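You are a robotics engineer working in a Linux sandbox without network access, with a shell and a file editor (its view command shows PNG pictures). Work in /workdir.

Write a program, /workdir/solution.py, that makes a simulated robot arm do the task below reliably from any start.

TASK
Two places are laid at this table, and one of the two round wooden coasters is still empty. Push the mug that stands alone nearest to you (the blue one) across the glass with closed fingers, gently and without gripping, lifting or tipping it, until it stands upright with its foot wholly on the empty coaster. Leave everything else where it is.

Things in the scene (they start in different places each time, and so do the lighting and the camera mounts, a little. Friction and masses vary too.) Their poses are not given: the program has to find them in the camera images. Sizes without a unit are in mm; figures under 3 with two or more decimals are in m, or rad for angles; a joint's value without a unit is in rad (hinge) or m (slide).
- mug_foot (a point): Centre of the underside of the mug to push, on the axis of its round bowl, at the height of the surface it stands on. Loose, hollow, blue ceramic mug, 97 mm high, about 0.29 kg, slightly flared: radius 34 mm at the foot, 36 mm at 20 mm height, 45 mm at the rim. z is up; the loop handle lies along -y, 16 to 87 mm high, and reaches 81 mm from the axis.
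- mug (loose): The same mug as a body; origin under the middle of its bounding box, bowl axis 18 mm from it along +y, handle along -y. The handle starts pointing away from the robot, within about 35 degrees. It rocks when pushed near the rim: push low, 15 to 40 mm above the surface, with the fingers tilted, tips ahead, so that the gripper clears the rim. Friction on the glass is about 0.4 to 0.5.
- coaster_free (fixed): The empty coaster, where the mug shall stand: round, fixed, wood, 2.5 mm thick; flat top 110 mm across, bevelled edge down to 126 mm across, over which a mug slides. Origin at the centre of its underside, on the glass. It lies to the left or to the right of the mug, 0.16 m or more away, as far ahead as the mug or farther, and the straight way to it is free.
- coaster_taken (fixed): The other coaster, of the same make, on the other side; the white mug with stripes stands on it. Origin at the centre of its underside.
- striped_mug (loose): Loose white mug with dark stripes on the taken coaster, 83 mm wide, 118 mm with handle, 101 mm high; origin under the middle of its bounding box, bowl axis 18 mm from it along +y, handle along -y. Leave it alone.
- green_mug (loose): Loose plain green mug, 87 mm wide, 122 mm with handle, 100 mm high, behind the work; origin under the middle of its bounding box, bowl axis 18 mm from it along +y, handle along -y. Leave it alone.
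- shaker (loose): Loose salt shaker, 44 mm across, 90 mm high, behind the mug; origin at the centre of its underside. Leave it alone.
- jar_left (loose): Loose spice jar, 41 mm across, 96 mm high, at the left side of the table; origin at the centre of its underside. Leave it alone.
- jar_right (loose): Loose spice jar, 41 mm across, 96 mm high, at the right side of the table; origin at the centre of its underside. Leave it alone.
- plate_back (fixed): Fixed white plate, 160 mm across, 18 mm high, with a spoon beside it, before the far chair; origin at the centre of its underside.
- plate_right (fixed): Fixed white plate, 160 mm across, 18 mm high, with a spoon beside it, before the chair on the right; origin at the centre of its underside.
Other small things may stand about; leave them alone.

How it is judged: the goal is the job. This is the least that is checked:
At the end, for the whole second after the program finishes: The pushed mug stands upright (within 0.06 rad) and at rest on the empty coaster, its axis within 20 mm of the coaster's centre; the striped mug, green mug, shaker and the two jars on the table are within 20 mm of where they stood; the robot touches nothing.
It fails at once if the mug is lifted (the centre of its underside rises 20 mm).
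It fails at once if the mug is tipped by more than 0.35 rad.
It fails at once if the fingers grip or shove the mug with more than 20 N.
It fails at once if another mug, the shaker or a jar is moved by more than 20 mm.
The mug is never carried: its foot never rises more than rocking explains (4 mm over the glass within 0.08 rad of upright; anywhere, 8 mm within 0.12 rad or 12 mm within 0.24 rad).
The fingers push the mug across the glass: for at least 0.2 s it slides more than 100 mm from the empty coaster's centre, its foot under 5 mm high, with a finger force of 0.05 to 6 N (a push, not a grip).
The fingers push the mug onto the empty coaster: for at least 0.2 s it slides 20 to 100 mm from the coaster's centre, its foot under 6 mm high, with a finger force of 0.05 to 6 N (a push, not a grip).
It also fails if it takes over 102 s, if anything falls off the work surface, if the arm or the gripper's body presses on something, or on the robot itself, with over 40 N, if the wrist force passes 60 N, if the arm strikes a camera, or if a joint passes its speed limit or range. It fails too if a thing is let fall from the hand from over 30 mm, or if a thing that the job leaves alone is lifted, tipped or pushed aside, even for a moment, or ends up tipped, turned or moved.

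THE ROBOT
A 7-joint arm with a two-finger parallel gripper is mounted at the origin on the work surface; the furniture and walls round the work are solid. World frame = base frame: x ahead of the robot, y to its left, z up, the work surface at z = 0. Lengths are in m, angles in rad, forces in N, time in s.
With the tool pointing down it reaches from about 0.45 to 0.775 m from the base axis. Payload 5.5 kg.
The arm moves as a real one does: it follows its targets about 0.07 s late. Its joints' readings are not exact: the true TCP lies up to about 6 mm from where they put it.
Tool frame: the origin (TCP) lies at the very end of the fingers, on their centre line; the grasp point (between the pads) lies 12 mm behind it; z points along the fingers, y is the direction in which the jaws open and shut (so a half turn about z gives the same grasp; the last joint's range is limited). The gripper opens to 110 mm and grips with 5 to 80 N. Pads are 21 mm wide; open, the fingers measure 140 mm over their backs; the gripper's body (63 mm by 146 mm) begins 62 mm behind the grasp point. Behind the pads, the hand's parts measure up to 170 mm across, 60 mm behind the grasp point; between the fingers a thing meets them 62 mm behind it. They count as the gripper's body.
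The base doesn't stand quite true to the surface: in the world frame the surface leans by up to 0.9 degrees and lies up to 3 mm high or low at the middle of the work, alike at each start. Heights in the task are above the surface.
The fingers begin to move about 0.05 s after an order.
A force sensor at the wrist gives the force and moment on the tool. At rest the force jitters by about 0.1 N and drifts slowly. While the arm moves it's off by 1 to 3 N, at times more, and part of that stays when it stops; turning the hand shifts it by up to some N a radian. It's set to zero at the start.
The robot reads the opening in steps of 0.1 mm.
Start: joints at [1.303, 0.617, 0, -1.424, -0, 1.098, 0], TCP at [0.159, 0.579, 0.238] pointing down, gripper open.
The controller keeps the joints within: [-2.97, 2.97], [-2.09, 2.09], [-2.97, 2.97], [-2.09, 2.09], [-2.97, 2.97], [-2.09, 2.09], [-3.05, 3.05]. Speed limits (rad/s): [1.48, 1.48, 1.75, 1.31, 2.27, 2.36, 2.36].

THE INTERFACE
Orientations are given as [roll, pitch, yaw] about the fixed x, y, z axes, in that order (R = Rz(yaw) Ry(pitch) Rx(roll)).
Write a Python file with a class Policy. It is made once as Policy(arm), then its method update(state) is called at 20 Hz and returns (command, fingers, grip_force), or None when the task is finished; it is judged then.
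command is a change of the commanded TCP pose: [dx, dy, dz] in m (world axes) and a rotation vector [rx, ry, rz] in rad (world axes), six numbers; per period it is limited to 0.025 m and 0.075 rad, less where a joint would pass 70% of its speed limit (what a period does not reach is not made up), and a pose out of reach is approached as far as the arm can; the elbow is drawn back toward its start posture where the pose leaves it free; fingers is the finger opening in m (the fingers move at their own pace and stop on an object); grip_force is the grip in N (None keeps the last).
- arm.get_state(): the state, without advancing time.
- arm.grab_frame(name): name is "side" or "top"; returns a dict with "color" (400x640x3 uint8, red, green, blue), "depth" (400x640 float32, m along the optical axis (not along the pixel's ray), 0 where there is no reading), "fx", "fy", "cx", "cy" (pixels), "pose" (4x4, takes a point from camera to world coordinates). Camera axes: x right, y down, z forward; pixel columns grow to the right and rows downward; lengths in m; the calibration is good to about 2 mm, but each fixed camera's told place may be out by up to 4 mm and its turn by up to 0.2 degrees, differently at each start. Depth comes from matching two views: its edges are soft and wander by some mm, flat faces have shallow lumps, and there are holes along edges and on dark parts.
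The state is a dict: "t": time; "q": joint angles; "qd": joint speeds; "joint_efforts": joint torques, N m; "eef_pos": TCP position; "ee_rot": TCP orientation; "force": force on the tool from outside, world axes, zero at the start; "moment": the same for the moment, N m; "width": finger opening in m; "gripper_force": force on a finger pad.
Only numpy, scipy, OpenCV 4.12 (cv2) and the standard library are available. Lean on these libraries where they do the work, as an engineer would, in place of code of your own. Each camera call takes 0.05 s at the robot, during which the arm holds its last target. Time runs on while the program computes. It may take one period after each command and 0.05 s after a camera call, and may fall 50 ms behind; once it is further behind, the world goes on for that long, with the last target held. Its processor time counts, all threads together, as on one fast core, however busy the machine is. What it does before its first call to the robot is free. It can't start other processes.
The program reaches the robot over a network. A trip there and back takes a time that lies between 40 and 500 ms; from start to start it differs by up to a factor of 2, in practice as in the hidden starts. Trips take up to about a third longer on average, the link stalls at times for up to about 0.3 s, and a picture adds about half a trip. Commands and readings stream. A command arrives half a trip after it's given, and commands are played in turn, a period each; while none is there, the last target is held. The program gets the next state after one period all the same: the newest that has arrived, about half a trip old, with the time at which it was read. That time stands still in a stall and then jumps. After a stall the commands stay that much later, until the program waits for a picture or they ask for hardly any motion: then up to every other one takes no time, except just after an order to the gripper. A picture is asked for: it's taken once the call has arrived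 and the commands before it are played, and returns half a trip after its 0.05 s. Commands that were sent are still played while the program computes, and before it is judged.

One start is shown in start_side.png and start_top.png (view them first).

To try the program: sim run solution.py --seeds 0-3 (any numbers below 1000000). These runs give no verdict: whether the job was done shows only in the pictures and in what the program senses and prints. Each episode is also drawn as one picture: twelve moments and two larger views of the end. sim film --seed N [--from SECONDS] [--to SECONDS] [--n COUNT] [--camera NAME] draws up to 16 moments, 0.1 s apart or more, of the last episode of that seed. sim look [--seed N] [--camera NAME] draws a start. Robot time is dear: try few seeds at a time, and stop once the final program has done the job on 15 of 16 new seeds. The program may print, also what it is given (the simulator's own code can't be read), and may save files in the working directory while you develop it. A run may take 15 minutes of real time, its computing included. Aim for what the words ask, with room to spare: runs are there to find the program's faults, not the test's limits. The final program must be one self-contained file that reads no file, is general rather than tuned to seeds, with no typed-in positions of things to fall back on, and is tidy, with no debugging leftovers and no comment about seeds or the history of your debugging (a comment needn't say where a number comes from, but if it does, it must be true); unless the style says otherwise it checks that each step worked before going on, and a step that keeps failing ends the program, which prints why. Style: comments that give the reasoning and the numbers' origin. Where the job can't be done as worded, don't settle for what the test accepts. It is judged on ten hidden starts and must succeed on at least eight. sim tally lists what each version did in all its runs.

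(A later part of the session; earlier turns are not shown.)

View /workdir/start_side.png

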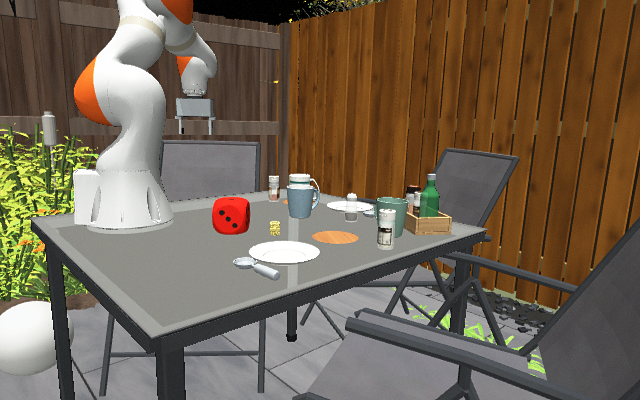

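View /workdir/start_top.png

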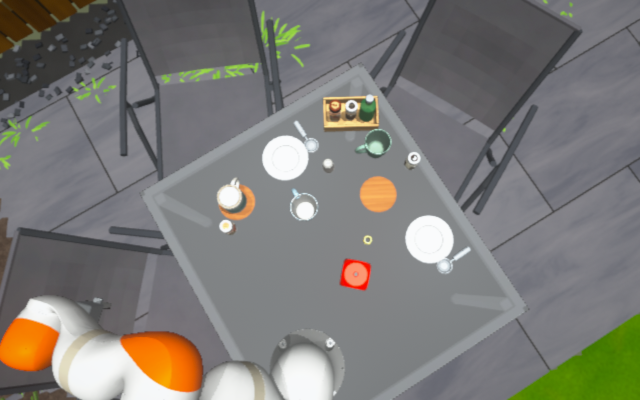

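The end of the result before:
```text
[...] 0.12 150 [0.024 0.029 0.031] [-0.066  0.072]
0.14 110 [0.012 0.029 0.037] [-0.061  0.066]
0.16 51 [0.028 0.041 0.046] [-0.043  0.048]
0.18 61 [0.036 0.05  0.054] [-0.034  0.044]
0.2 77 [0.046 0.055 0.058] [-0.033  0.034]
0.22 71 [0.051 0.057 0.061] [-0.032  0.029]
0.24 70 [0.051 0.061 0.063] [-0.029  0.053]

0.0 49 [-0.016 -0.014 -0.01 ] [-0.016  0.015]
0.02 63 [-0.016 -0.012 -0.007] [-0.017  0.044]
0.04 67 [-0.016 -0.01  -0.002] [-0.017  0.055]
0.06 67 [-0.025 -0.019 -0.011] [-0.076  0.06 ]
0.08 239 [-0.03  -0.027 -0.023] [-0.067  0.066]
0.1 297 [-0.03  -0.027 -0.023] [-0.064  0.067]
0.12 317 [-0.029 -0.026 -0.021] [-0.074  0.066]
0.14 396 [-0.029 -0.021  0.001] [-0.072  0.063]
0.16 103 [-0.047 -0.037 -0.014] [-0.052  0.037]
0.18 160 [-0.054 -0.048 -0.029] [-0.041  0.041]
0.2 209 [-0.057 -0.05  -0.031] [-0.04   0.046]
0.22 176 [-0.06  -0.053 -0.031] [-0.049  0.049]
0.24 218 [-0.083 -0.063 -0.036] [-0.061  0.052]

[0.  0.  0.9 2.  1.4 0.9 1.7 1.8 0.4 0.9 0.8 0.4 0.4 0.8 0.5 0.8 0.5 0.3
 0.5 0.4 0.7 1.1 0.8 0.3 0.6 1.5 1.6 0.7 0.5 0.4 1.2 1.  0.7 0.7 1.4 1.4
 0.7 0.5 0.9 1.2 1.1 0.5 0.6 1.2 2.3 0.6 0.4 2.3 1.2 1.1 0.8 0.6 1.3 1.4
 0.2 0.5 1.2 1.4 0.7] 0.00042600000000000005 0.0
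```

```bash
cd /workdir; cat > solution.py <<'E'
"""Push the blue mug onto the empty coaster with closed fingers.

A round mug pushed at one point does not run straight: it veers toward its
handle, and the coaster's bevel magnifies any sideways error. So it is pushed
in short strokes, each aimed anew from a picture of the top camera. That camera
sees mug, coaster and fingers alike, so its mounting error cancels. The arm
stands still for each picture, so the network's delay costs only time.

Lengths are in m and angles in rad; a heading is an angle about the world's z.
"""
from collections import namedtuple

import cv2
import numpy as np
from scipy import ndimage
from scipy.optimize import least_squares
from scipy.spatial.transform import Rotation

# Sizes from the task description.
MUG_HEIGHT = 0.097
RIM_RADIUS = 0.045
WALL_RADIUS = 0.037      # at the height of the push; 36 mm at 20 mm, flaring
FOOT_RADIUS = 0.034
COASTER_RADIUS = 0.063
COASTER_HEIGHT = 0.0025
PAD_HALF_WIDTH = 0.0105
PERIOD = 0.05

# The arm. With a shoulder 0.36 high, links of 0.42 and 0.40 and this hand
# length, the start joints give the start pose. The elbow's limit of 2.09 then
# keeps the wrist 0.412 from the shoulder; MIN_REACH stays 0.08 rad short of it.
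SHOULDER = np.array([0.0, 0.0, 0.36])
HAND_LENGTH = 0.284
MIN_REACH = 0.44
# The hand as boxes in the tool frame: half x, half y, and from / to how far
# behind the TCP. Widths of fingers and body are the task's; the body's length,
# the flange and the wrist were read off depth pictures and rounded up.
HAND_BOXES = np.array([[0.0105, 0.015, 0.0, 0.072],
                       [0.0315, 0.075, 0.072, 0.16],
                       [0.06, 0.06, 0.16, 0.23],
                       [0.09, 0.09, 0.23, 0.37]])

# The push. With the TCP 22 mm up, the leading edge of the tilted fingertips is
# 28 mm up: the middle of the 15 to 40 mm band that the task advises.
PUSH_HEIGHT = 0.022
HOVER_HEIGHT = 0.16      # mugs and jars reach 0.104 at most
TILTS = (0.61, 0.56, 0.52)  # the body clears the rim by 17, 13 and 10 mm
ROLLS = np.arange(0.0, 0.31, 0.03)
GOOD_CLEARANCE = 0.02    # hand to other things; camera and TCP errors fit in it
MIN_CLEARANCE = 0.01
GLASS_STROKE = 0.03
BEVEL_STROKE = 0.012     # short, since sideways errors grow fast on the bevel
STROKE_GAP = 0.004       # fingers to mug while the hand is re-aimed
PUSH_SPEED = 0.025       # mean; slow enough that the mug stops with the fingers
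MAX_STEER = 0.5          # about the first heading; keeps the hand in free space
# The handle draws the centre of friction toward itself. This offset explains
# the 0.001 to 0.002 rad per mm that the mug turned in pushes through its axis.
FRICTION_OFFSET = 0.004
ARRIVED = 0.0025
ACCEPTED = 0.015         # the foot is wholly on the flat top up to 55 - 34 = 21 mm
FORCE_LIMIT = 10.0       # N; sliding takes 1.4, the sensor errs by 3, 20 is a shove
LAST_STROKE_TIME = 88.0  # s; leaves time for a stroke and the retreat within 102

Mug = namedtuple("Mug", "centre handle")
Posture = namedtuple("Posture", "heading tilt roll")


class Failure(Exception):
    """A step did not work; the text says why."""


def unit(angle):
    return np.stack([np.cos(angle), np.sin(angle)], axis=-1)


def bearing(vector):
    return np.arctan2(vector[1], vector[0])


def wrap(angle):
    return (angle + np.pi) % (2 * np.pi) - np.pi


# ---------------------------------------------------------------- perception

def point_cloud(frame):
    """World point of each pixel, NaN where there is no depth."""
    # Single pixels are noisy by some mm; the median also fills pinholes.
    depth = cv2.medianBlur(frame["depth"], 3)
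    depth = np.where(depth > 0, depth, np.nan)
    v, u = np.indices(depth.shape)
    return pixel_rays(frame, u, v) * depth[..., None] + frame["pose"][:3, 3]


def pixel_rays(frame, u, v):
    """World directions of pixels, scaled to unit depth."""
    rays = np.stack([(u - frame["cx"]) / frame["fx"], (v - frame["cy"]) / frame["fy"],
                     np.ones(u.shape)], axis=-1)
    return rays @ frame["pose"][:3, :3].T


def sample(frame, weights, points):
    """A weighted sum of red, green and blue where the world points appear."""
    image = frame["color"] @ np.array(weights, np.float32)
    p = (points - frame["pose"][:3, 3]) @ frame["pose"][:3, :3]
    u = frame["fx"] * p[..., 0] / p[..., 2] + frame["cx"]
    v = frame["fy"] * p[..., 1] / p[..., 2] + frame["cy"]
    return ndimage.map_coordinates(image, [v, u], order=1, mode="nearest")


def blobs(mask, smallest, largest):
    """Masks of the connected regions with a pixel count in the given range."""
    count, labels, stats, _ = cv2.connectedComponentsWithStats(mask.astype(np.uint8))
    return [labels == i for i in range(1, count)
            if smallest <= stats[i, cv2.CC_STAT_AREA] <= largest]


class Table:
    """The glass as a plane; it leans against the world frame by up to 0.9 degrees."""

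    def __init__(self, cloud):
        reach = np.hypot(cloud[..., 0], cloud[..., 1])
        near = (np.abs(cloud[..., 2]) < 0.025) & (reach > 0.3) & (reach < 0.8)
        points = cloud[near & (cloud[..., 0] > 0)][::10]
        if len(points) < 500:
            raise Failure("the table is not seen")
        terms = np.c_[points[:, :2], np.ones(len(points))]
        # The robust loss keeps plates and spoons from lifting the plane.
        fit = least_squares(lambda c: terms @ c - points[:, 2], np.zeros(3),
                            loss="cauchy", f_scale=0.004).x
        self.slope, self.level = fit[:2], fit[2]

    def z(self, points):
        return points[..., :2] @ self.slope + self.level

    def above(self, xy, height):
        return np.concatenate([xy, (self.z(xy) + height)[..., None]], axis=-1)

    def under_pixels(self, frame, mask):
        """Where the rays of the masked pixels meet the glass."""
        v, u = np.nonzero(mask)
        rays, eye = pixel_rays(frame, u, v), frame["pose"][:3, 3]
        depth = (self.z(eye) - eye[2]) / (rays[:, 2] - rays[:, :2] @ self.slope)
        return eye[:2] + depth[:, None] * rays[:, :2]


def find_empty_coaster(frame, table, height):
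    """Centre of the one flat, wood-coloured, complete disc of a coaster's size."""
    red, _, blue = cv2.split(frame["color"].astype(np.float32))
    # This ratio is about 0.5 on the wood and under 0.1 on the glass.
    wood = (red - blue) > 0.25 * (red + blue)
    found = []
    for blob in blobs(wood, 600, 2000):  # a coaster covers about 1100 pixels
        xy = table.under_pixels(frame, blob)
        centre = xy.mean(axis=0)
        radii = np.linalg.norm(xy - centre, axis=1)
        # A full disc has a mean radius of 2/3 R. Of the taken coaster only a
        # crescent shows, which measures 6 mm or more too large in either way.
        error = max(abs(1.5 * radii.mean() - COASTER_RADIUS), radii.max() - COASTER_RADIUS)
        if error < 0.005 and np.mean(np.abs(height[blob]) < 0.015) > 0.8:
            found.append(centre)
    if len(found) != 1:
        raise Failure(f"{len(found)} empty coasters are seen, not one")
    return found[0]


def find_rim(frame, table, guess, window, lift=0.0):
    """Axis of an upright mug within `window` of the guess, or None.

    Depth blurs the thin rim, but in colour it is a sharp, bright, bluish ring.
    Rings of the known size and height are tried, first coarsely, then finely.
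    """
    spokes = unit(np.linspace(0, 2 * np.pi, 48, endpoint=False))
    # The middle of the lip, and 5.5 mm (two pixels) to either side of it.
    radii = RIM_RADIUS - 0.0015 + np.array([-0.0055, 0.0, 0.0055])
    for half, step in ((window, 0.002), (0.002, 0.0005)):
        ticks = np.arange(-half, half + step / 2, step)
        centres = guess + np.stack(np.meshgrid(ticks, ticks), axis=-1).reshape(-1, 2)
        rings = centres[:, None] + radii[:, None, None, None] * spokes
        inner, lip, outer = sample(frame, (-1, 0, 2), table.above(rings, MUG_HEIGHT + lift))
        # Clipped, so that neither glints nor a hidden arc decide the fit.
        score = np.clip(lip - np.maximum(inner, outer), 0, 60).mean(axis=1)
        guess = centres[score.argmax()]
    # The blue rim scored 29 or more in recorded pictures, things without a rim 6.
    return guess if score.max() > 13 else None


def find_handle(frame, table, centre, guess, window):
    """Heading of the handle: the bluest spoke outside the rim, near the guess."""
    angles = guess + np.arange(-window, window, 0.04)
    spokes = centre + unit(angles)[:, None] * np.linspace(0.054, 0.07, 5)[:, None]
    blueness = sample(frame, (-1, 0, 1), table.above(spokes, 0.083)).mean(axis=1)
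    return angles[ndimage.gaussian_filter1d(blueness, 2).argmax()]


def find_nearest_mug(frame, table, cloud, height):
    """The open mug nearest to the robot, which the task says is the blue one."""
    tall = ndimage.binary_closing((height > 0.035) & (height < 0.125), np.ones((3, 3)))
    guesses = [np.nanmedian(cloud[blob], axis=0)[:2] for blob in blobs(tall, 150, 1000)]
    for guess in sorted(guesses, key=np.linalg.norm):
        # The handle and the far inner wall pull the guess some 30 mm off the axis.
        centre = find_rim(frame, table, guess, 0.05)
        if centre is not None:
            # The handle starts within about 35 degrees of pointing away.
            return Mug(centre, find_handle(frame, table, centre, bearing(centre), 1.0))
    raise Failure("the blue mug is not seen")


def find_finger_offset(frame, position, posture):
    """Sideways offset of the fingers in the picture from where the joints put them.

    Camera and joint errors can add up to most of the 15 mm by which the closed
    fingers reach to either side. The mark is the dark seam between the two.
    """
    left = np.append(unit(posture.heading + np.pi / 2), 0.0)
    seam = position + attitude(posture).apply(
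        [[PAD_HALF_WIDTH, 0.0, -back] for back in np.linspace(0.01, 0.035, 6)])
    shifts = np.arange(-0.018, 0.0181, 0.0005)
    one, middle, other = (
        sample(frame, (1 / 3,) * 3, seam + (shifts[:, None, None] + side) * left).mean(axis=1)
        for side in (-0.008, 0.0, 0.008))  # the middles of the two fingers
    contrast = np.minimum(one, other) - middle
    # The seam was about 120 grey levels deep in recorded pictures, 40 in shadow.
    return shifts[contrast.argmax()] * left[:2] if contrast.max() > 20 else None


# ------------------------------------------------------------------ geometry

def attitude(posture):
    """Tool orientation: x along the heading, tips tilted ahead, rolled about the heading.

    The hand thus shows the mug its narrow side (63 mm) and pushes with the edges
    of both fingers, and the roll does not turn that edge off the heading.
    """
    lean = Rotation.from_euler("ZXY", [posture.heading, posture.roll, -posture.tilt])
    return lean * Rotation.from_euler("x", np.pi)


def touch_distance(posture):
    """From the TCP to the mug's axis when the fingertips touch its wall."""
    return WALL_RADIUS + PAD_HALF_WIDTH * np.cos(posture.tilt)


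def wrist_reach(position, posture):
    wrist = position - attitude(posture).apply([0.0, 0.0, HAND_LENGTH])
    return np.linalg.norm(wrist - SHOULDER)


def clearance(position, posture, obstacles):
    """Least distance from the hand's boxes to the obstacle points."""
    x, y, z = attitude(posture).inv().apply(obstacles - position).T
    half_x, half_y, near, far = HAND_BOXES.T[..., None]
    outside = np.stack([np.abs(x) - half_x, np.abs(y) - half_y, np.maximum(near + z, -z - far)])
    return np.linalg.norm(np.maximum(outside, 0.0), axis=0).min(initial=np.inf)


def choose_posture(heading, positions, obstacles):
    """Tilt and roll with which the hand can take the positions.

    More tilt clears the rim better, but brings the hand nearer to the striped mug
    behind it. Roll swings the wrist away from the base, which the elbow needs when
    the push has a forward part; it lowers the hand's far end, so the least is used.
    """
    options = []
    for tilt in TILTS:
        rolled = (Posture(heading, tilt, roll * np.sign(np.sin(heading))) for roll in ROLLS)
        posture = next((p for p in rolled
                        if min(wrist_reach(at, p) for at in positions) >= MIN_REACH), None)
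        if posture is not None:
            room = min(clearance(at, posture, obstacles) for at in positions)
            if room >= GOOD_CLEARANCE:
                return posture
            options.append((room, posture))
    if not options:
        raise Failure("the next push is out of the arm's reach")
    room, posture = max(options)
    if room < MIN_CLEARANCE:
        raise Failure("there is no room for the hand behind the mug")
    return posture


def face_heading(course, handle):
    """Heading of the fingers' face for a push along `course`.

    The face touches the mug where its normal meets the axis, so turning it moves
    the contact sideways, and the fingers' friction still carries the mug along the
    course. With the contact in line with the centre of friction the mug does not
    turn. A handle that trails gets up to 5 mm more lever, to turn it off the hand.
    """
    side = wrap(handle - course)
    trailing = np.clip(abs(side) - np.pi / 2, 0.0, 0.6)
    lever = FRICTION_OFFSET * np.sin(side) + 0.008 * trailing * np.sign(side)
    return course - lever / WALL_RADIUS


# ------------------------------------------------------------------- control

class Policy:
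    """The job is a generator (`run`) that yields one command per period."""

    def __init__(self, arm):
        cv2.setNumThreads(1)
        self.arm = arm
        self.steps = self.run()
        self.state = None
        self.position = self.posture = self.rotation = None  # as commanded
        self.table = self.goal = self.mug = self.obstacles = None
        self.offset = np.zeros(2)  # fingers as the camera sees them, less the commanded TCP
        self.hand_is_low = False

    def update(self, state):
        self.state = state
        command = next(self.steps, None)
        # The fingers stay shut on nothing, firmly enough not to give in the push.
        return None if command is None else (command, 0.0, 20.0)

    def run(self):
        self.position = np.array(self.state["eef_pos"], float)
        self.rotation = Rotation.from_euler("xyz", self.state["ee_rot"])
        self.posture = Posture(self.state["ee_rot"][2], 0.0, 0.0)
        try:
            yield from self.survey()
            course = self.first_course()
            yield from self.approach(course)
            yield from self.push(course)
            yield from self.withdraw()
            yield from self.verify()
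        except Failure as failure:
            print(f"Giving up: {failure}.")
            yield from self.withdraw()

    # Steps of the job

    def survey(self):
        """Find table, coaster, mug and obstacles while the arm is out of the way."""
        for tries_left in (2, 1, 0):
            frame = yield from self.look()
            cloud = point_cloud(frame)
            try:
                self.table = Table(cloud)
                height = cloud[..., 2] - self.table.z(cloud)
                self.goal = find_empty_coaster(frame, self.table, height)
                self.mug = find_nearest_mug(frame, self.table, cloud, height)
                break
            except Failure:
                if not tries_left:
                    raise
        # Obstacles are all that stands within the hand's sweep, other than the mug
        # (81 mm to the handle's end, plus soft edges). Above 0.2 there is only the arm.
        from_mug = np.linalg.norm(cloud[..., :2] - self.mug.centre, axis=-1)
        self.obstacles = cloud[(height > 0.02) & (height < 0.2)
                               & (from_mug > 0.095) & (from_mug < 0.4)]

    def first_course(self):
        """Heading from mug to coaster, checked against the layout that the task gives."""
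        way = self.goal - self.mug.centre
        if np.linalg.norm(way) < 0.14 or way[0] < -0.03:
            raise Failure("the coaster does not lie beside or ahead of the mug that was found")
        # Headings from -2 pi to 0 keep the last joint near the middle of its range.
        return bearing(way) % (2 * np.pi) - 2 * np.pi

    def approach(self, course):
        """Bring the closed fingers down behind the mug without touching it."""
        heading = face_heading(course, self.mug.handle)
        # The fingertips lead the TCP by 9 mm. They pass the rim with 18 mm to spare,
        # then follow the flare inward, to keep away from the things behind the hand.
        path = ((0.072, HOVER_HEIGHT), (0.072, 0.085), (0.058, PUSH_HEIGHT))
        posture = choose_posture(heading, [self.behind_mug(heading, *at) for at in path],
                                 self.obstacles)
        # An arc about the base, since a straight line would cut inside the reach.
        yield from self.move(self.behind_mug(heading, *path[0]), posture, 5.0, about=np.zeros(2))
        self.offset = yield from self.look_for(
            "the fingers", lambda frame: find_finger_offset(frame, self.position, posture))
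        if self.state["width"] > 0.003:
            raise Failure("the fingers did not close")
        self.hand_is_low = True
        for at in path[1:]:
            yield from self.move(self.behind_mug(heading, *at), posture, 1.5)

    def push(self, first_course):
        """Stroke by stroke, until no push within the steering range gains anything."""
        bevel = COASTER_RADIUS + FOOT_RADIUS + 0.005  # just before the foot meets it
        misses = 0
        while self.state["t"] < LAST_STROKE_TIME:
            way = self.goal - self.mug.centre
            steer = np.clip(wrap(bearing(way) - first_course), -MAX_STEER, MAX_STEER)
            course = first_course + steer
            remaining = way @ unit(course)
            if remaining < ARRIVED:
                return
            length = min(np.clip(remaining - bevel, BEVEL_STROKE, GLASS_STROKE), remaining)
            before = self.mug.centre
            yield from self.stroke(course, length)
            yield from self.track_mug(before + length * unit(course))
            gained = (self.mug.centre - before) @ unit(course)
            # The mug leans back by 3.5 mm at the rim as it climbs the bevel, and it
            # may have been farther off than reckoned, so one poor stroke is no fault.
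            misses = misses + 1 if gained < length / 4 else 0
            if misses == 3:
                if remaining < ACCEPTED:
                    return
                raise Failure("the mug does not follow the fingers")
            if not misses and remaining - gained > bevel - 0.003:
                self.learn_offset()
        print("Time is short: no more strokes.")

    def stroke(self, course, length):
        """Re-aim just clear of the mug, then push it by `length` along the course."""
        heading = face_heading(course, self.mug.handle)
        reckoned = self.behind_mug(heading, touch_distance(self.posture), PUSH_HEIGHT)
        travel = np.append(length * unit(course), 0.0)
        posture = choose_posture(heading, [reckoned, reckoned + travel], self.obstacles)
        start = self.behind_mug(heading, touch_distance(posture) + STROKE_GAP, PUSH_HEIGHT)
        end = self.behind_mug(heading, touch_distance(posture), PUSH_HEIGHT) + travel
        turn = np.abs(np.subtract(posture, self.posture)).max()
        yield from self.move(start, posture, 0.5 + 2.0 * turn, about=self.mug.centre - self.offset)
        yield from self.move(end, posture, max(0.5, np.linalg.norm(end - start) / PUSH_SPEED))

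    def track_mug(self, expected):
        on_coaster = np.linalg.norm(self.goal - expected) < COASTER_RADIUS
        lift = COASTER_HEIGHT if on_coaster else 0.0

        def find(frame):
            centre = find_rim(frame, self.table, expected, 0.022, lift)
            if centre is None:
                return None
            return Mug(centre, find_handle(frame, self.table, centre, self.mug.handle, 0.45))

        self.mug = yield from self.look_for("the mug's rim", find)

    def learn_offset(self):
        """After a stroke on the glass the fingers touch the upright mug, which shows
        the part of the camera's offset that lies along the push."""
        ahead = unit(self.posture.heading)
        distance = (self.mug.centre - self.position[:2] - self.offset) @ ahead
        self.offset = self.offset + (distance - touch_distance(self.posture)) * ahead
        # The stated errors of camera (4 mm, 0.2 degrees, 2 mm) and TCP sum to 18 mm.
        if np.linalg.norm(self.offset) > 0.02:
            raise Failure("the mug is not where the fingers should have left it")

    def withdraw(self):
        """Back out from under the flared rim, then rise."""
        if self.hand_is_low:
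            self.hand_is_low = False
            back = self.position - np.append(0.02 * unit(self.posture.heading), 0.0)
            yield from self.move(back + [0.0, 0.0, 0.01], self.posture, 0.8)
            yield from self.move(self.table.above(back[:2], HOVER_HEIGHT), self.posture, 2.0)

    def verify(self):
        yield from self.track_mug(self.mug.centre)
        error = np.linalg.norm(self.goal - self.mug.centre)
        if error > ACCEPTED:
            raise Failure(f"the mug stands {error * 1000:.0f} mm from the coaster's centre")
        print(f"Done: the mug stands {error * 1000:.1f} mm from the coaster's centre.")

    # Moving and looking

    def behind_mug(self, heading, distance, height):
        """TCP position to command so that the true TCP is `distance` behind the axis."""
        return self.table.above(self.mug.centre - distance * unit(heading) - self.offset, height)

    def move(self, position, posture, duration, about=None):
        """Ease to a pose, straight or in an arc about the vertical through `about`."""
        origin, start, end = self.position, np.array(self.posture), np.array(posture)
        if about is not None:
            first, last = origin[:2] - about, position[:2] - about
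            radii = np.linalg.norm(first), np.linalg.norm(last)
            sweep = wrap(bearing(last) - bearing(first))
        phases = np.linspace(0.0, np.pi, int(np.ceil(duration / PERIOD)) + 1)[1:]
        for share in (1 - np.cos(phases)) / 2:
            force = np.linalg.norm(self.state["force"])
            if self.hand_is_low and force > FORCE_LIMIT:
                raise Failure(f"the hand met {force:.0f} N of resistance")
            target = origin + share * (position - origin)
            if about is not None:
                radius = np.interp(share, (0, 1), radii)
                target[:2] = about + radius * unit(bearing(first) + share * sweep)
            self.posture = Posture(*(start + share * (end - start)))
            rotation = attitude(self.posture)
            command = np.r_[target - self.position, (rotation * self.rotation.inv()).as_rotvec()]
            self.position, self.rotation = target, rotation
            yield command

    def look(self):
        """Top picture with the arm at rest, after checking that it reached its target."""
        # The arm lags 0.07 s, and every other idle command may take no time.
        for _ in range(5):
            yield np.zeros(6)
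        frame = self.arm.grab_frame("top")
        self.state = self.arm.get_state()
        for _ in range(30):  # a stall of the link can leave the state behind
            turn = Rotation.from_euler("xyz", self.state["ee_rot"]) * self.rotation.inv()
            if (np.linalg.norm(self.state["eef_pos"] - self.position) < 0.002
                    and turn.magnitude() < 0.02):
                return frame
            yield np.zeros(6)
        raise Failure("the arm did not reach its target")

    def look_for(self, name, find):
        """What `find` makes of a picture, with up to three pictures."""
        for _ in range(3):
            found = find((yield from self.look()))
            if found is not None:
                return found
        raise Failure(f"{name} cannot be seen")
E
cat > mkdbg.sh <<'E'
cat solution.py > dbg.py
cat >> dbg.py <<'F'

import pickle,os
np.set_printoptions(precision=3,suppress=True)
_P=Policy
class Policy(_P):
    def __init__(s,arm):
        super().__init__(arm); s.fr=[]; s.log=[]; s.out=[]; s.minroom=9
    def update(s,st):
        s.log.append(st); r=super().update(st)
        if r is None:
            sd=s.arm.grab_frame('side')
            q=np.array([x['q'] for x in s.log])
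            print('pid',os.getpid(),'qmax',abs(q).max(0),'Fmax %.1f'%max(np.linalg.norm(x['force']) for x in s.log),'off',s.offset*1e3,'room %.0f'%(s.minroom*1e3))
            pickle.dump((s.fr,sd,s.goal,s.mug and tuple(s.mug)),open('/workdir/data/d_%d.pkl'%os.getpid(),'wb'))
        return r
    def look(s):
        f=yield from super().look(); s.fr.append((f,s.position.copy(),tuple(s.posture))); return f
    def stroke(s,c,l):
        s.c,s.l,s.b=c,l,s.mug.centre
        s.minroom=min(s.minroom,clearance(s.position,s.posture,s.obstacles))
        yield from super().stroke(c,l)
    def track_mug(s,e):
        yield from super().track_mug(e)
        d=(s.mug.centre-s.b)*1e3; w=(s.goal-s.mug.centre)*1e3
        print('t%.0f len %.0f got %.1f lat %.1f | d %.1f course %.2f handle %.2f face %.2f tilt %.2f roll %.2f'%(s.state['t'],s.l*1e3,d@unit(s.c),d@unit(s.c+np.pi/2),np.linalg.norm(w),wrap(s.c),wrap(s.mug.handle-s.c),s.posture.heading-s.c,s.posture.tilt,s.posture.roll))
F
E
cat > t3.py <<'E'
import pickle,glob,time
from solution import *
np.set_printoptions(precision=3,suppress=True)
for fn in sorted(glob.glob('data/c*')):
    d=pickle.load(open(fn,'rb'))
    class A:
        def grab_frame(s,n): return d[n][0]
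        def get_state(s): return d['st']
    p=Policy(A()); t=time.time()
    for i in range(8): p.update(d['st'])
    t=time.time()-t;c=p.first_course();h=face_heading(c,p.mug.handle);at=p.behind_mug(h,.058,.022)
    t1=time.time();po=choose_posture(h,[at],p.obstacles)
    print(round(t,2),round(time.time()-t1,3),p.mug,p.goal,np.array(po),clearance(at,po,p.obstacles),len(p.obstacles))
E
python3 t3.py && sh mkdbg.sh && sim run dbg.py --seeds 0-3
```

```text
0.35 0.001 Mug(centre=array([ 0.471, -0.007]), handle=np.float64(-0.09492643681646008)) [0.549 0.225] [-4.933  0.61   0.   ] 0.03237746145505703 3395
0.39 0.001 Mug(centre=array([0.461, 0.015]), handle=np.float64(0.2725075838669105)) [0.572 0.222] [-5.126  0.61   0.06 ] 0.03200015110849992 3379
0.26 0.001 Mug(centre=array([ 0.491, -0.02 ]), handle=np.float64(0.27937241149788566)) [ 0.554 -0.302] [-1.474  0.56  -0.   ] 0.02573415936677585 4016
0.31 0.001 Mug(centre=array([ 0.49 , -0.009]), handle=np.float64(-0.2593506689073111)) [ 0.569 -0.276] [-1.376  0.61  -0.   ] 0.05530490101647387 3797
0.29 0.001 Mug(centre=array([ 0.473, -0.019]), handle=np.float64(0.48021698113845496)) [ 0.536 -0.3  ] [-1.51  0.61 -0.  ] 0.059123933853882295 3832
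0.25 0.001 Mug(centre=array([ 0.487, -0.02 ]), handle=np.float64(0.5996026227870276)) [0.583 0.241] [-5.001  0.61   0.   ] 0.02800530806543998 4042
seed 0: ran (49.01 s, 0.17 s of it while the program computed)
  peaks (forces smoothed over 0.04 s; joint_speed as a share of its limit): {'wrist_N': 1.74, 'joint_speed': 0.37}
  printed:
    t12 len 30 got 29.1 lat 0.6 | d 205.6 course 1.08 handle -0.78 face 0.08 tilt 0.61 roll 0.06
    t15 len 30 got 29.3 lat 1.3 | d 176.3 course 1.08 handle -0.78 face 0.08 tilt 0.61 roll 0.06
    t18 len 30 got 31.1 lat 0.0 | d 145.2 course 1.07 handle -0.75 face 0.08 tilt 0.61 roll 0.06
    t21 len 30 got 28.6 lat 1.5 | d 116.6 course 1.07 handle -0.76 face 0.07 tilt 0.61 roll 0.03
    t23 len 15 got 14.3 lat 0.4 | d 102.2 course 1.06 handle -0.75 face 0.07 tilt 0.61 roll 0.00
    t25 len 12 got 10.0 lat -0.6 | d 92.2 course 1.05 handle -0.68 face 0.07 tilt 0.61 roll 0.00
    t27 len 12 got 9.3 lat -0.4 | d 82.9 course 1.06 handle -0.70 face 0.07 tilt 0.61 roll 0.00
    t29 len 12 got 8.2 lat -0.4 | d 74.7 course 1.06 handle -0.75 face 0.07 tilt 0.61 roll 0.00
    t31 len 12 got 7.1 lat -1.5 | d 67.6 course 1.07 handle -0.76 face 0.07 tilt 0.61 roll 0.00
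    t33 len 12 got 11.6 lat -0.2 | d 56.0 course 1.09 handle -0.84 face 0.08 tilt 0.61 roll 0.00
    t35 len 12 got 11.3 lat 0.2 | d 44.7 course 1.09 handle -0.85 face 0.08 tilt 0.61 roll 0.00
    t37 len 12 got 11.5 lat 0.9 | d 33.2 course 1.09 handle -0.86 face 0.08 tilt 0.61 roll 0.00
    t39 len 12 got 11.8 lat 0.4 | d 21.4 course 1.06 handle -0.80 face 0.08 tilt 0.61 roll 0.00
    t41 len 12 got 12.3 lat -0.4 | d 9.2 course 1.04 handle -0.75 face 0.08 tilt 0.61 roll 0.00
    t43 len 9 got 9.8 lat 0.9 | d 1.1 course 1.09 handle -0.81 face 0.08 tilt 0.61 roll 0.00
    t47 len 9 got 9.8 lat 0.9 | d 1.1 course 1.09 handle -0.82 face 0.08 tilt 0.61 roll 0.00
    Done: the mug stands 1.1 mm from the coaster's centre.
    pid 1208 qmax [1.303 1.037 0.676 2.013 1.043 1.244 1.695] Fmax 4.2 off [-0.298 -1.889] room 36
seed 1: ran (55.28 s, 0.14 s of it while the program computed)
  peaks (forces smoothed over 0.04 s; joint_speed as a share of its limit): {'wrist_N': 1.34, 'joint_speed': 0.16}
  printed:
    t13 len 30 got 28.1 lat -1.0 | d 249.4 course -1.28 handle 1.06 face -0.09 tilt 0.61 roll 0.00
    t16 len 30 got 30.0 lat 0.0 | d 219.4 course -1.28 handle 1.04 face -0.09 tilt 0.61 roll 0.00
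    t19 len 30 got 29.6 lat -1.4 | d 189.9 course -1.28 handle 1.03 face -0.09 tilt 0.61 roll 0.00
    t22 len 30 got 29.9 lat -0.5 | d 160.0 course -1.27 handle 1.05 face -0.09 tilt 0.61 roll 0.00
    t24 len 30 got 29.5 lat 0.1 | d 130.5 course -1.27 handle 1.04 face -0.09 tilt 0.61 roll 0.00
    t27 len 28 got 26.6 lat -1.0 | d 103.9 course -1.27 handle 0.99 face -0.09 tilt 0.61 roll 0.00
    t29 len 12 got 12.3 lat -0.6 | d 91.6 course -1.26 handle 1.01 face -0.09 tilt 0.61 roll 0.00
    t32 len 12 got 10.1 lat 2.2 | d 81.5 course -1.26 handle 1.04 face -0.09 tilt 0.61 roll 0.00
    t34 len 12 got 9.0 lat 0.4 | d 72.5 course -1.28 handle 1.05 face -0.09 tilt 0.61 roll 0.00
    t36 len 12 got 7.6 lat -0.8 | d 64.9 course -1.29 handle 1.09 face -0.09 tilt 0.61 roll 0.00
    t38 len 12 got 10.6 lat -1.1 | d 54.3 course -1.27 handle 1.11 face -0.10 tilt 0.61 roll 0.00
    t40 len 12 got 10.7 lat -0.6 | d 43.6 course -1.25 handle 1.07 face -0.10 tilt 0.61 roll 0.00
    t43 len 12 got 10.7 lat -0.6 | d 32.9 course -1.24 handle 1.01 face -0.09 tilt 0.61 roll 0.00
    t45 len 12 got 10.5 lat -1.1 | d 22.4 course -1.22 handle 0.98 face -0.09 tilt 0.61 roll 0.00
    t47 len 12 got 10.7 lat -0.5 | d 11.7 course -1.17 handle 0.92 face -0.09 tilt 0.61 roll 0.00
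    t49 len 12 got 11.7 lat 0.0 | d 0.0 course -1.13 handle 0.91 face -0.08 tilt 0.61 roll 0.00
    t53 len 12 got 11.7 lat 0.0 | d 0.0 course -1.13 handle 0.90 face -0.08 tilt 0.61 roll 0.00
    Done: the mug stands 0.0 mm from the coaster's centre.
    pid 1206 qmax [1.303 1.032 0.619 1.837 0.533 1.241 1.71 ] Fmax 2.9 off [-6.277  3.274] room 36
seed 2: ran (50.32 s, 0.15 s of it while the program computed)
  peaks (forces smoothed over 0.04 s; joint_speed as a share of its limit): {'wrist_N': 1.66, 'joint_speed': 0.37}
  printed:
    t12 len 30 got 32.0 lat 1.7 | d 212.7 course 1.24 handle -1.35 face 0.11 tilt 0.61 roll 0.00
    t15 len 30 got 29.5 lat 1.4 | d 183.2 course 1.24 handle -1.31 face 0.11 tilt 0.61 roll 0.00
    t18 len 30 got 29.3 lat 1.9 | d 153.9 course 1.23 handle -1.23 face 0.10 tilt 0.61 roll 0.00
    t21 len 30 got 28.8 lat 1.7 | d 125.1 course 1.22 handle -1.15 face 0.10 tilt 0.61 roll 0.00
    t24 len 23 got 21.8 lat 0.6 | d 103.3 course 1.20 handle -1.11 face 0.10 tilt 0.61 roll 0.00
    t26 len 12 got 11.4 lat -1.3 | d 91.9 course 1.20 handle -1.15 face 0.10 tilt 0.61 roll 0.00
    t28 len 12 got 9.4 lat -1.5 | d 82.5 course 1.21 handle -1.18 face 0.10 tilt 0.61 roll 0.00
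    t30 len 12 got 8.5 lat -0.7 | d 74.0 course 1.23 handle -1.24 face 0.10 tilt 0.61 roll 0.00
    t32 len 12 got 7.3 lat -1.6 | d 66.7 course 1.24 handle -1.26 face 0.10 tilt 0.61 roll 0.00
    t34 len 12 got 11.5 lat -0.2 | d 55.2 course 1.26 handle -1.34 face 0.10 tilt 0.61 roll 0.00
    t36 len 12 got 10.9 lat 0.2 | d 44.3 course 1.27 handle -1.35 face 0.11 tilt 0.61 roll 0.00
    t38 len 12 got 10.9 lat 0.2 | d 33.4 course 1.26 handle -1.36 face 0.11 tilt 0.61 roll 0.00
    t40 len 12 got 11.2 lat 0.8 | d 22.2 course 1.26 handle -1.36 face 0.11 tilt 0.61 roll 0.00
    t43 len 12 got 12.0 lat 0.0 | d 10.2 course 1.22 handle -1.34 face 0.10 tilt 0.61 roll 0.00
    t45 len 10 got 10.5 lat 0.6 | d 0.7 course 1.22 handle -1.31 face 0.11 tilt 0.61 roll 0.00
    t48 len 10 got 10.5 lat 0.6 | d 0.7 course 1.22 handle -1.32 face 0.11 tilt 0.61 roll 0.00
    Done: the mug stands 0.7 mm from the coaster's centre.
    pid 1207 qmax [1.303 1.    0.576 1.929 0.793 1.256 1.451] Fmax 3.3 off [ 0.698 -0.985] room 31
seed 3: ran (58.83 s, 0.11 s of it while the program computed)
  peaks (forces smoothed over 0.04 s; joint_speed as a share of its limit): {'wrist_N': 1.4, 'joint_speed': 0.16}
  printed:
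    t13 len 30 got 37.0 lat -0.5 | d 251.5 course -1.35 handle 1.66 face -0.12 tilt 0.61 roll 0.00
    t16 len 30 got 29.8 lat -1.0 | d 221.8 course -1.35 handle 1.65 face -0.13 tilt 0.61 roll 0.00
    t19 len 30 got 30.0 lat 0.0 | d 191.8 course -1.34 handle 1.63 face -0.12 tilt 0.61 roll 0.00
    t22 len 30 got 29.8 lat -1.0 | d 162.0 course -1.34 handle 1.66 face -0.12 tilt 0.61 roll 0.00
    t25 len 30 got 29.9 lat -0.5 | d 132.1 course -1.34 handle 1.65 face -0.13 tilt 0.61 roll 0.00
    t28 len 30 got 29.0 lat 0.2 | d 103.1 course -1.34 handle 1.63 face -0.12 tilt 0.61 roll 0.00
    t30 len 12 got 11.8 lat -1.0 | d 91.3 course -1.34 handle 1.63 face -0.12 tilt 0.61 roll 0.00
    t32 len 12 got 9.2 lat 1.2 | d 82.1 course -1.33 handle 1.65 face -0.12 tilt 0.61 roll 0.00
    t35 len 12 got 8.4 lat -0.2 | d 73.8 course -1.34 handle 1.65 face -0.13 tilt 0.61 roll 0.00
    t37 len 12 got 7.0 lat 0.7 | d 66.7 course -1.34 handle 1.64 face -0.12 tilt 0.61 roll 0.00
    t39 len 12 got 6.2 lat -0.7 | d 60.5 course -1.35 handle 1.68 face -0.12 tilt 0.61 roll 0.00
    t41 len 12 got 10.9 lat -0.3 | d 49.6 course -1.34 handle 1.70 face -0.13 tilt 0.61 roll 0.00
    t44 len 12 got 10.6 lat -1.7 | d 39.1 course -1.33 handle 1.64 face -0.13 tilt 0.61 roll 0.00
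    t46 len 12 got 10.4 lat -0.1 | d 28.7 course -1.29 handle 1.59 face -0.11 tilt 0.61 roll 0.00
    t48 len 12 got 10.9 lat -0.2 | d 17.8 course -1.29 handle 1.62 face -0.11 tilt 0.61 roll 0.00
    t51 len 12 got 11.5 lat 0.1 | d 6.3 course -1.27 handle 1.63 face -0.12 tilt 0.61 roll 0.00
    t53 len 6 got 5.7 lat -0.3 | d 0.7 course -1.30 handle 1.65 face -0.13 tilt 0.61 roll 0.00
    t57 len 6 got 5.7 lat -0.3 | d 0.7 course -1.30 handle 1.64 face -0.13 tilt 0.61 roll 0.00
    Done: the mug stands 0.7 mm from the coaster's centre.
    pid 1211 qmax [1.303 1.038 0.541 1.795 0.495 1.226 1.489] Fmax 2.5 off [-1.93  -6.038] room 26
seed 0 drawn, picture: /workdir/pics/film_12_0.png
seed 1 drawn, picture: /workdir/pics/film_12_1.png
seed 2 drawn, picture: /workdir/pics/film_12_2.png
seed 3 drawn, picture: /workdir/pics/film_12_3.png
4 run
```

View /workdir/pics/film_12_3.png

```bash
cd /workdir; cat > v4.py <<'E'
import pickle,sys
from solution import *
def crop(f,p,hw,k):
    q=(p-f['pose'][:3,3])@f['pose'][:3,:3];u=f['fx']*q[0]/q[2]+f['cx'];v=f['fy']*q[1]/q[2]+f['cy']
    return cv2.resize(cv2.getRectSubPix(np.ascontiguousarray(f['color'][...,::-1]),(2*hw,2*hw),(float(u),float(v))),None,fx=k,fy=k,interpolation=cv2.INTER_CUBIC)
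rows=[]
for n in sys.argv[1:]:
    fr,sd,g,m=pickle.load(open('data/d_%s.pkl'%n,'rb'))
    rows.append(np.hstack([crop(fr[i][0],fr[i][1],45,4) for i in (2,-8,-2)]+[crop(fr[-1][0],np.r_[g,0],36,5),crop(sd,np.r_[g,.04],36,5)]))
cv2.imwrite('t0.png',np.vstack(rows))
E
python3 v4.py 1208 1206 1207 1211; sim film --seed 2 --from 8 --to 13 --n 4 --camera side
```

View /workdir/t0.png

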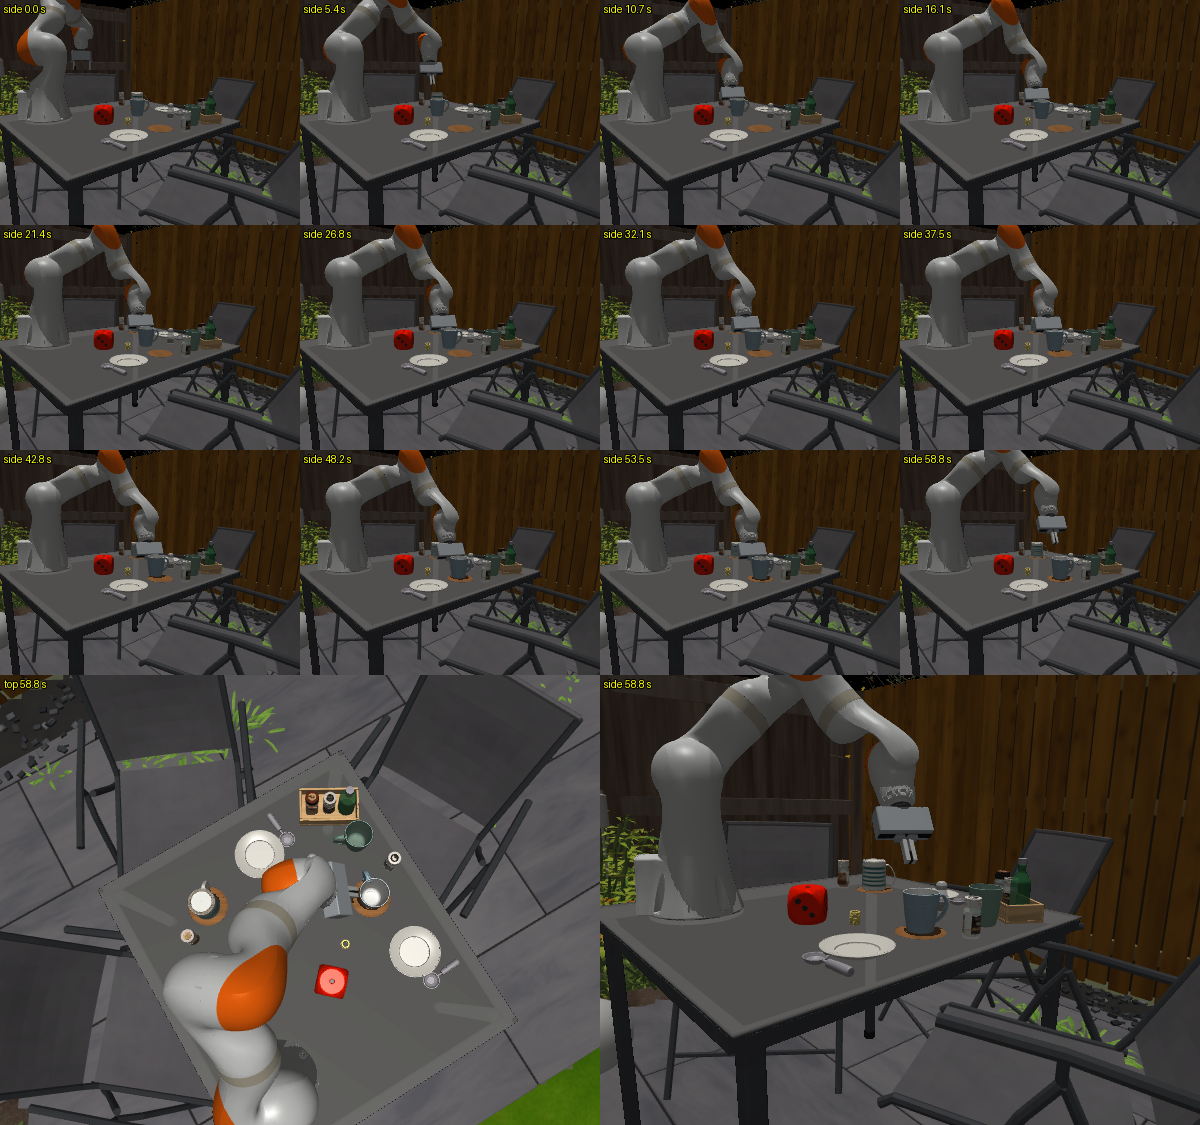

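```text
picture: /workdir/pics/part_0_2.png
```

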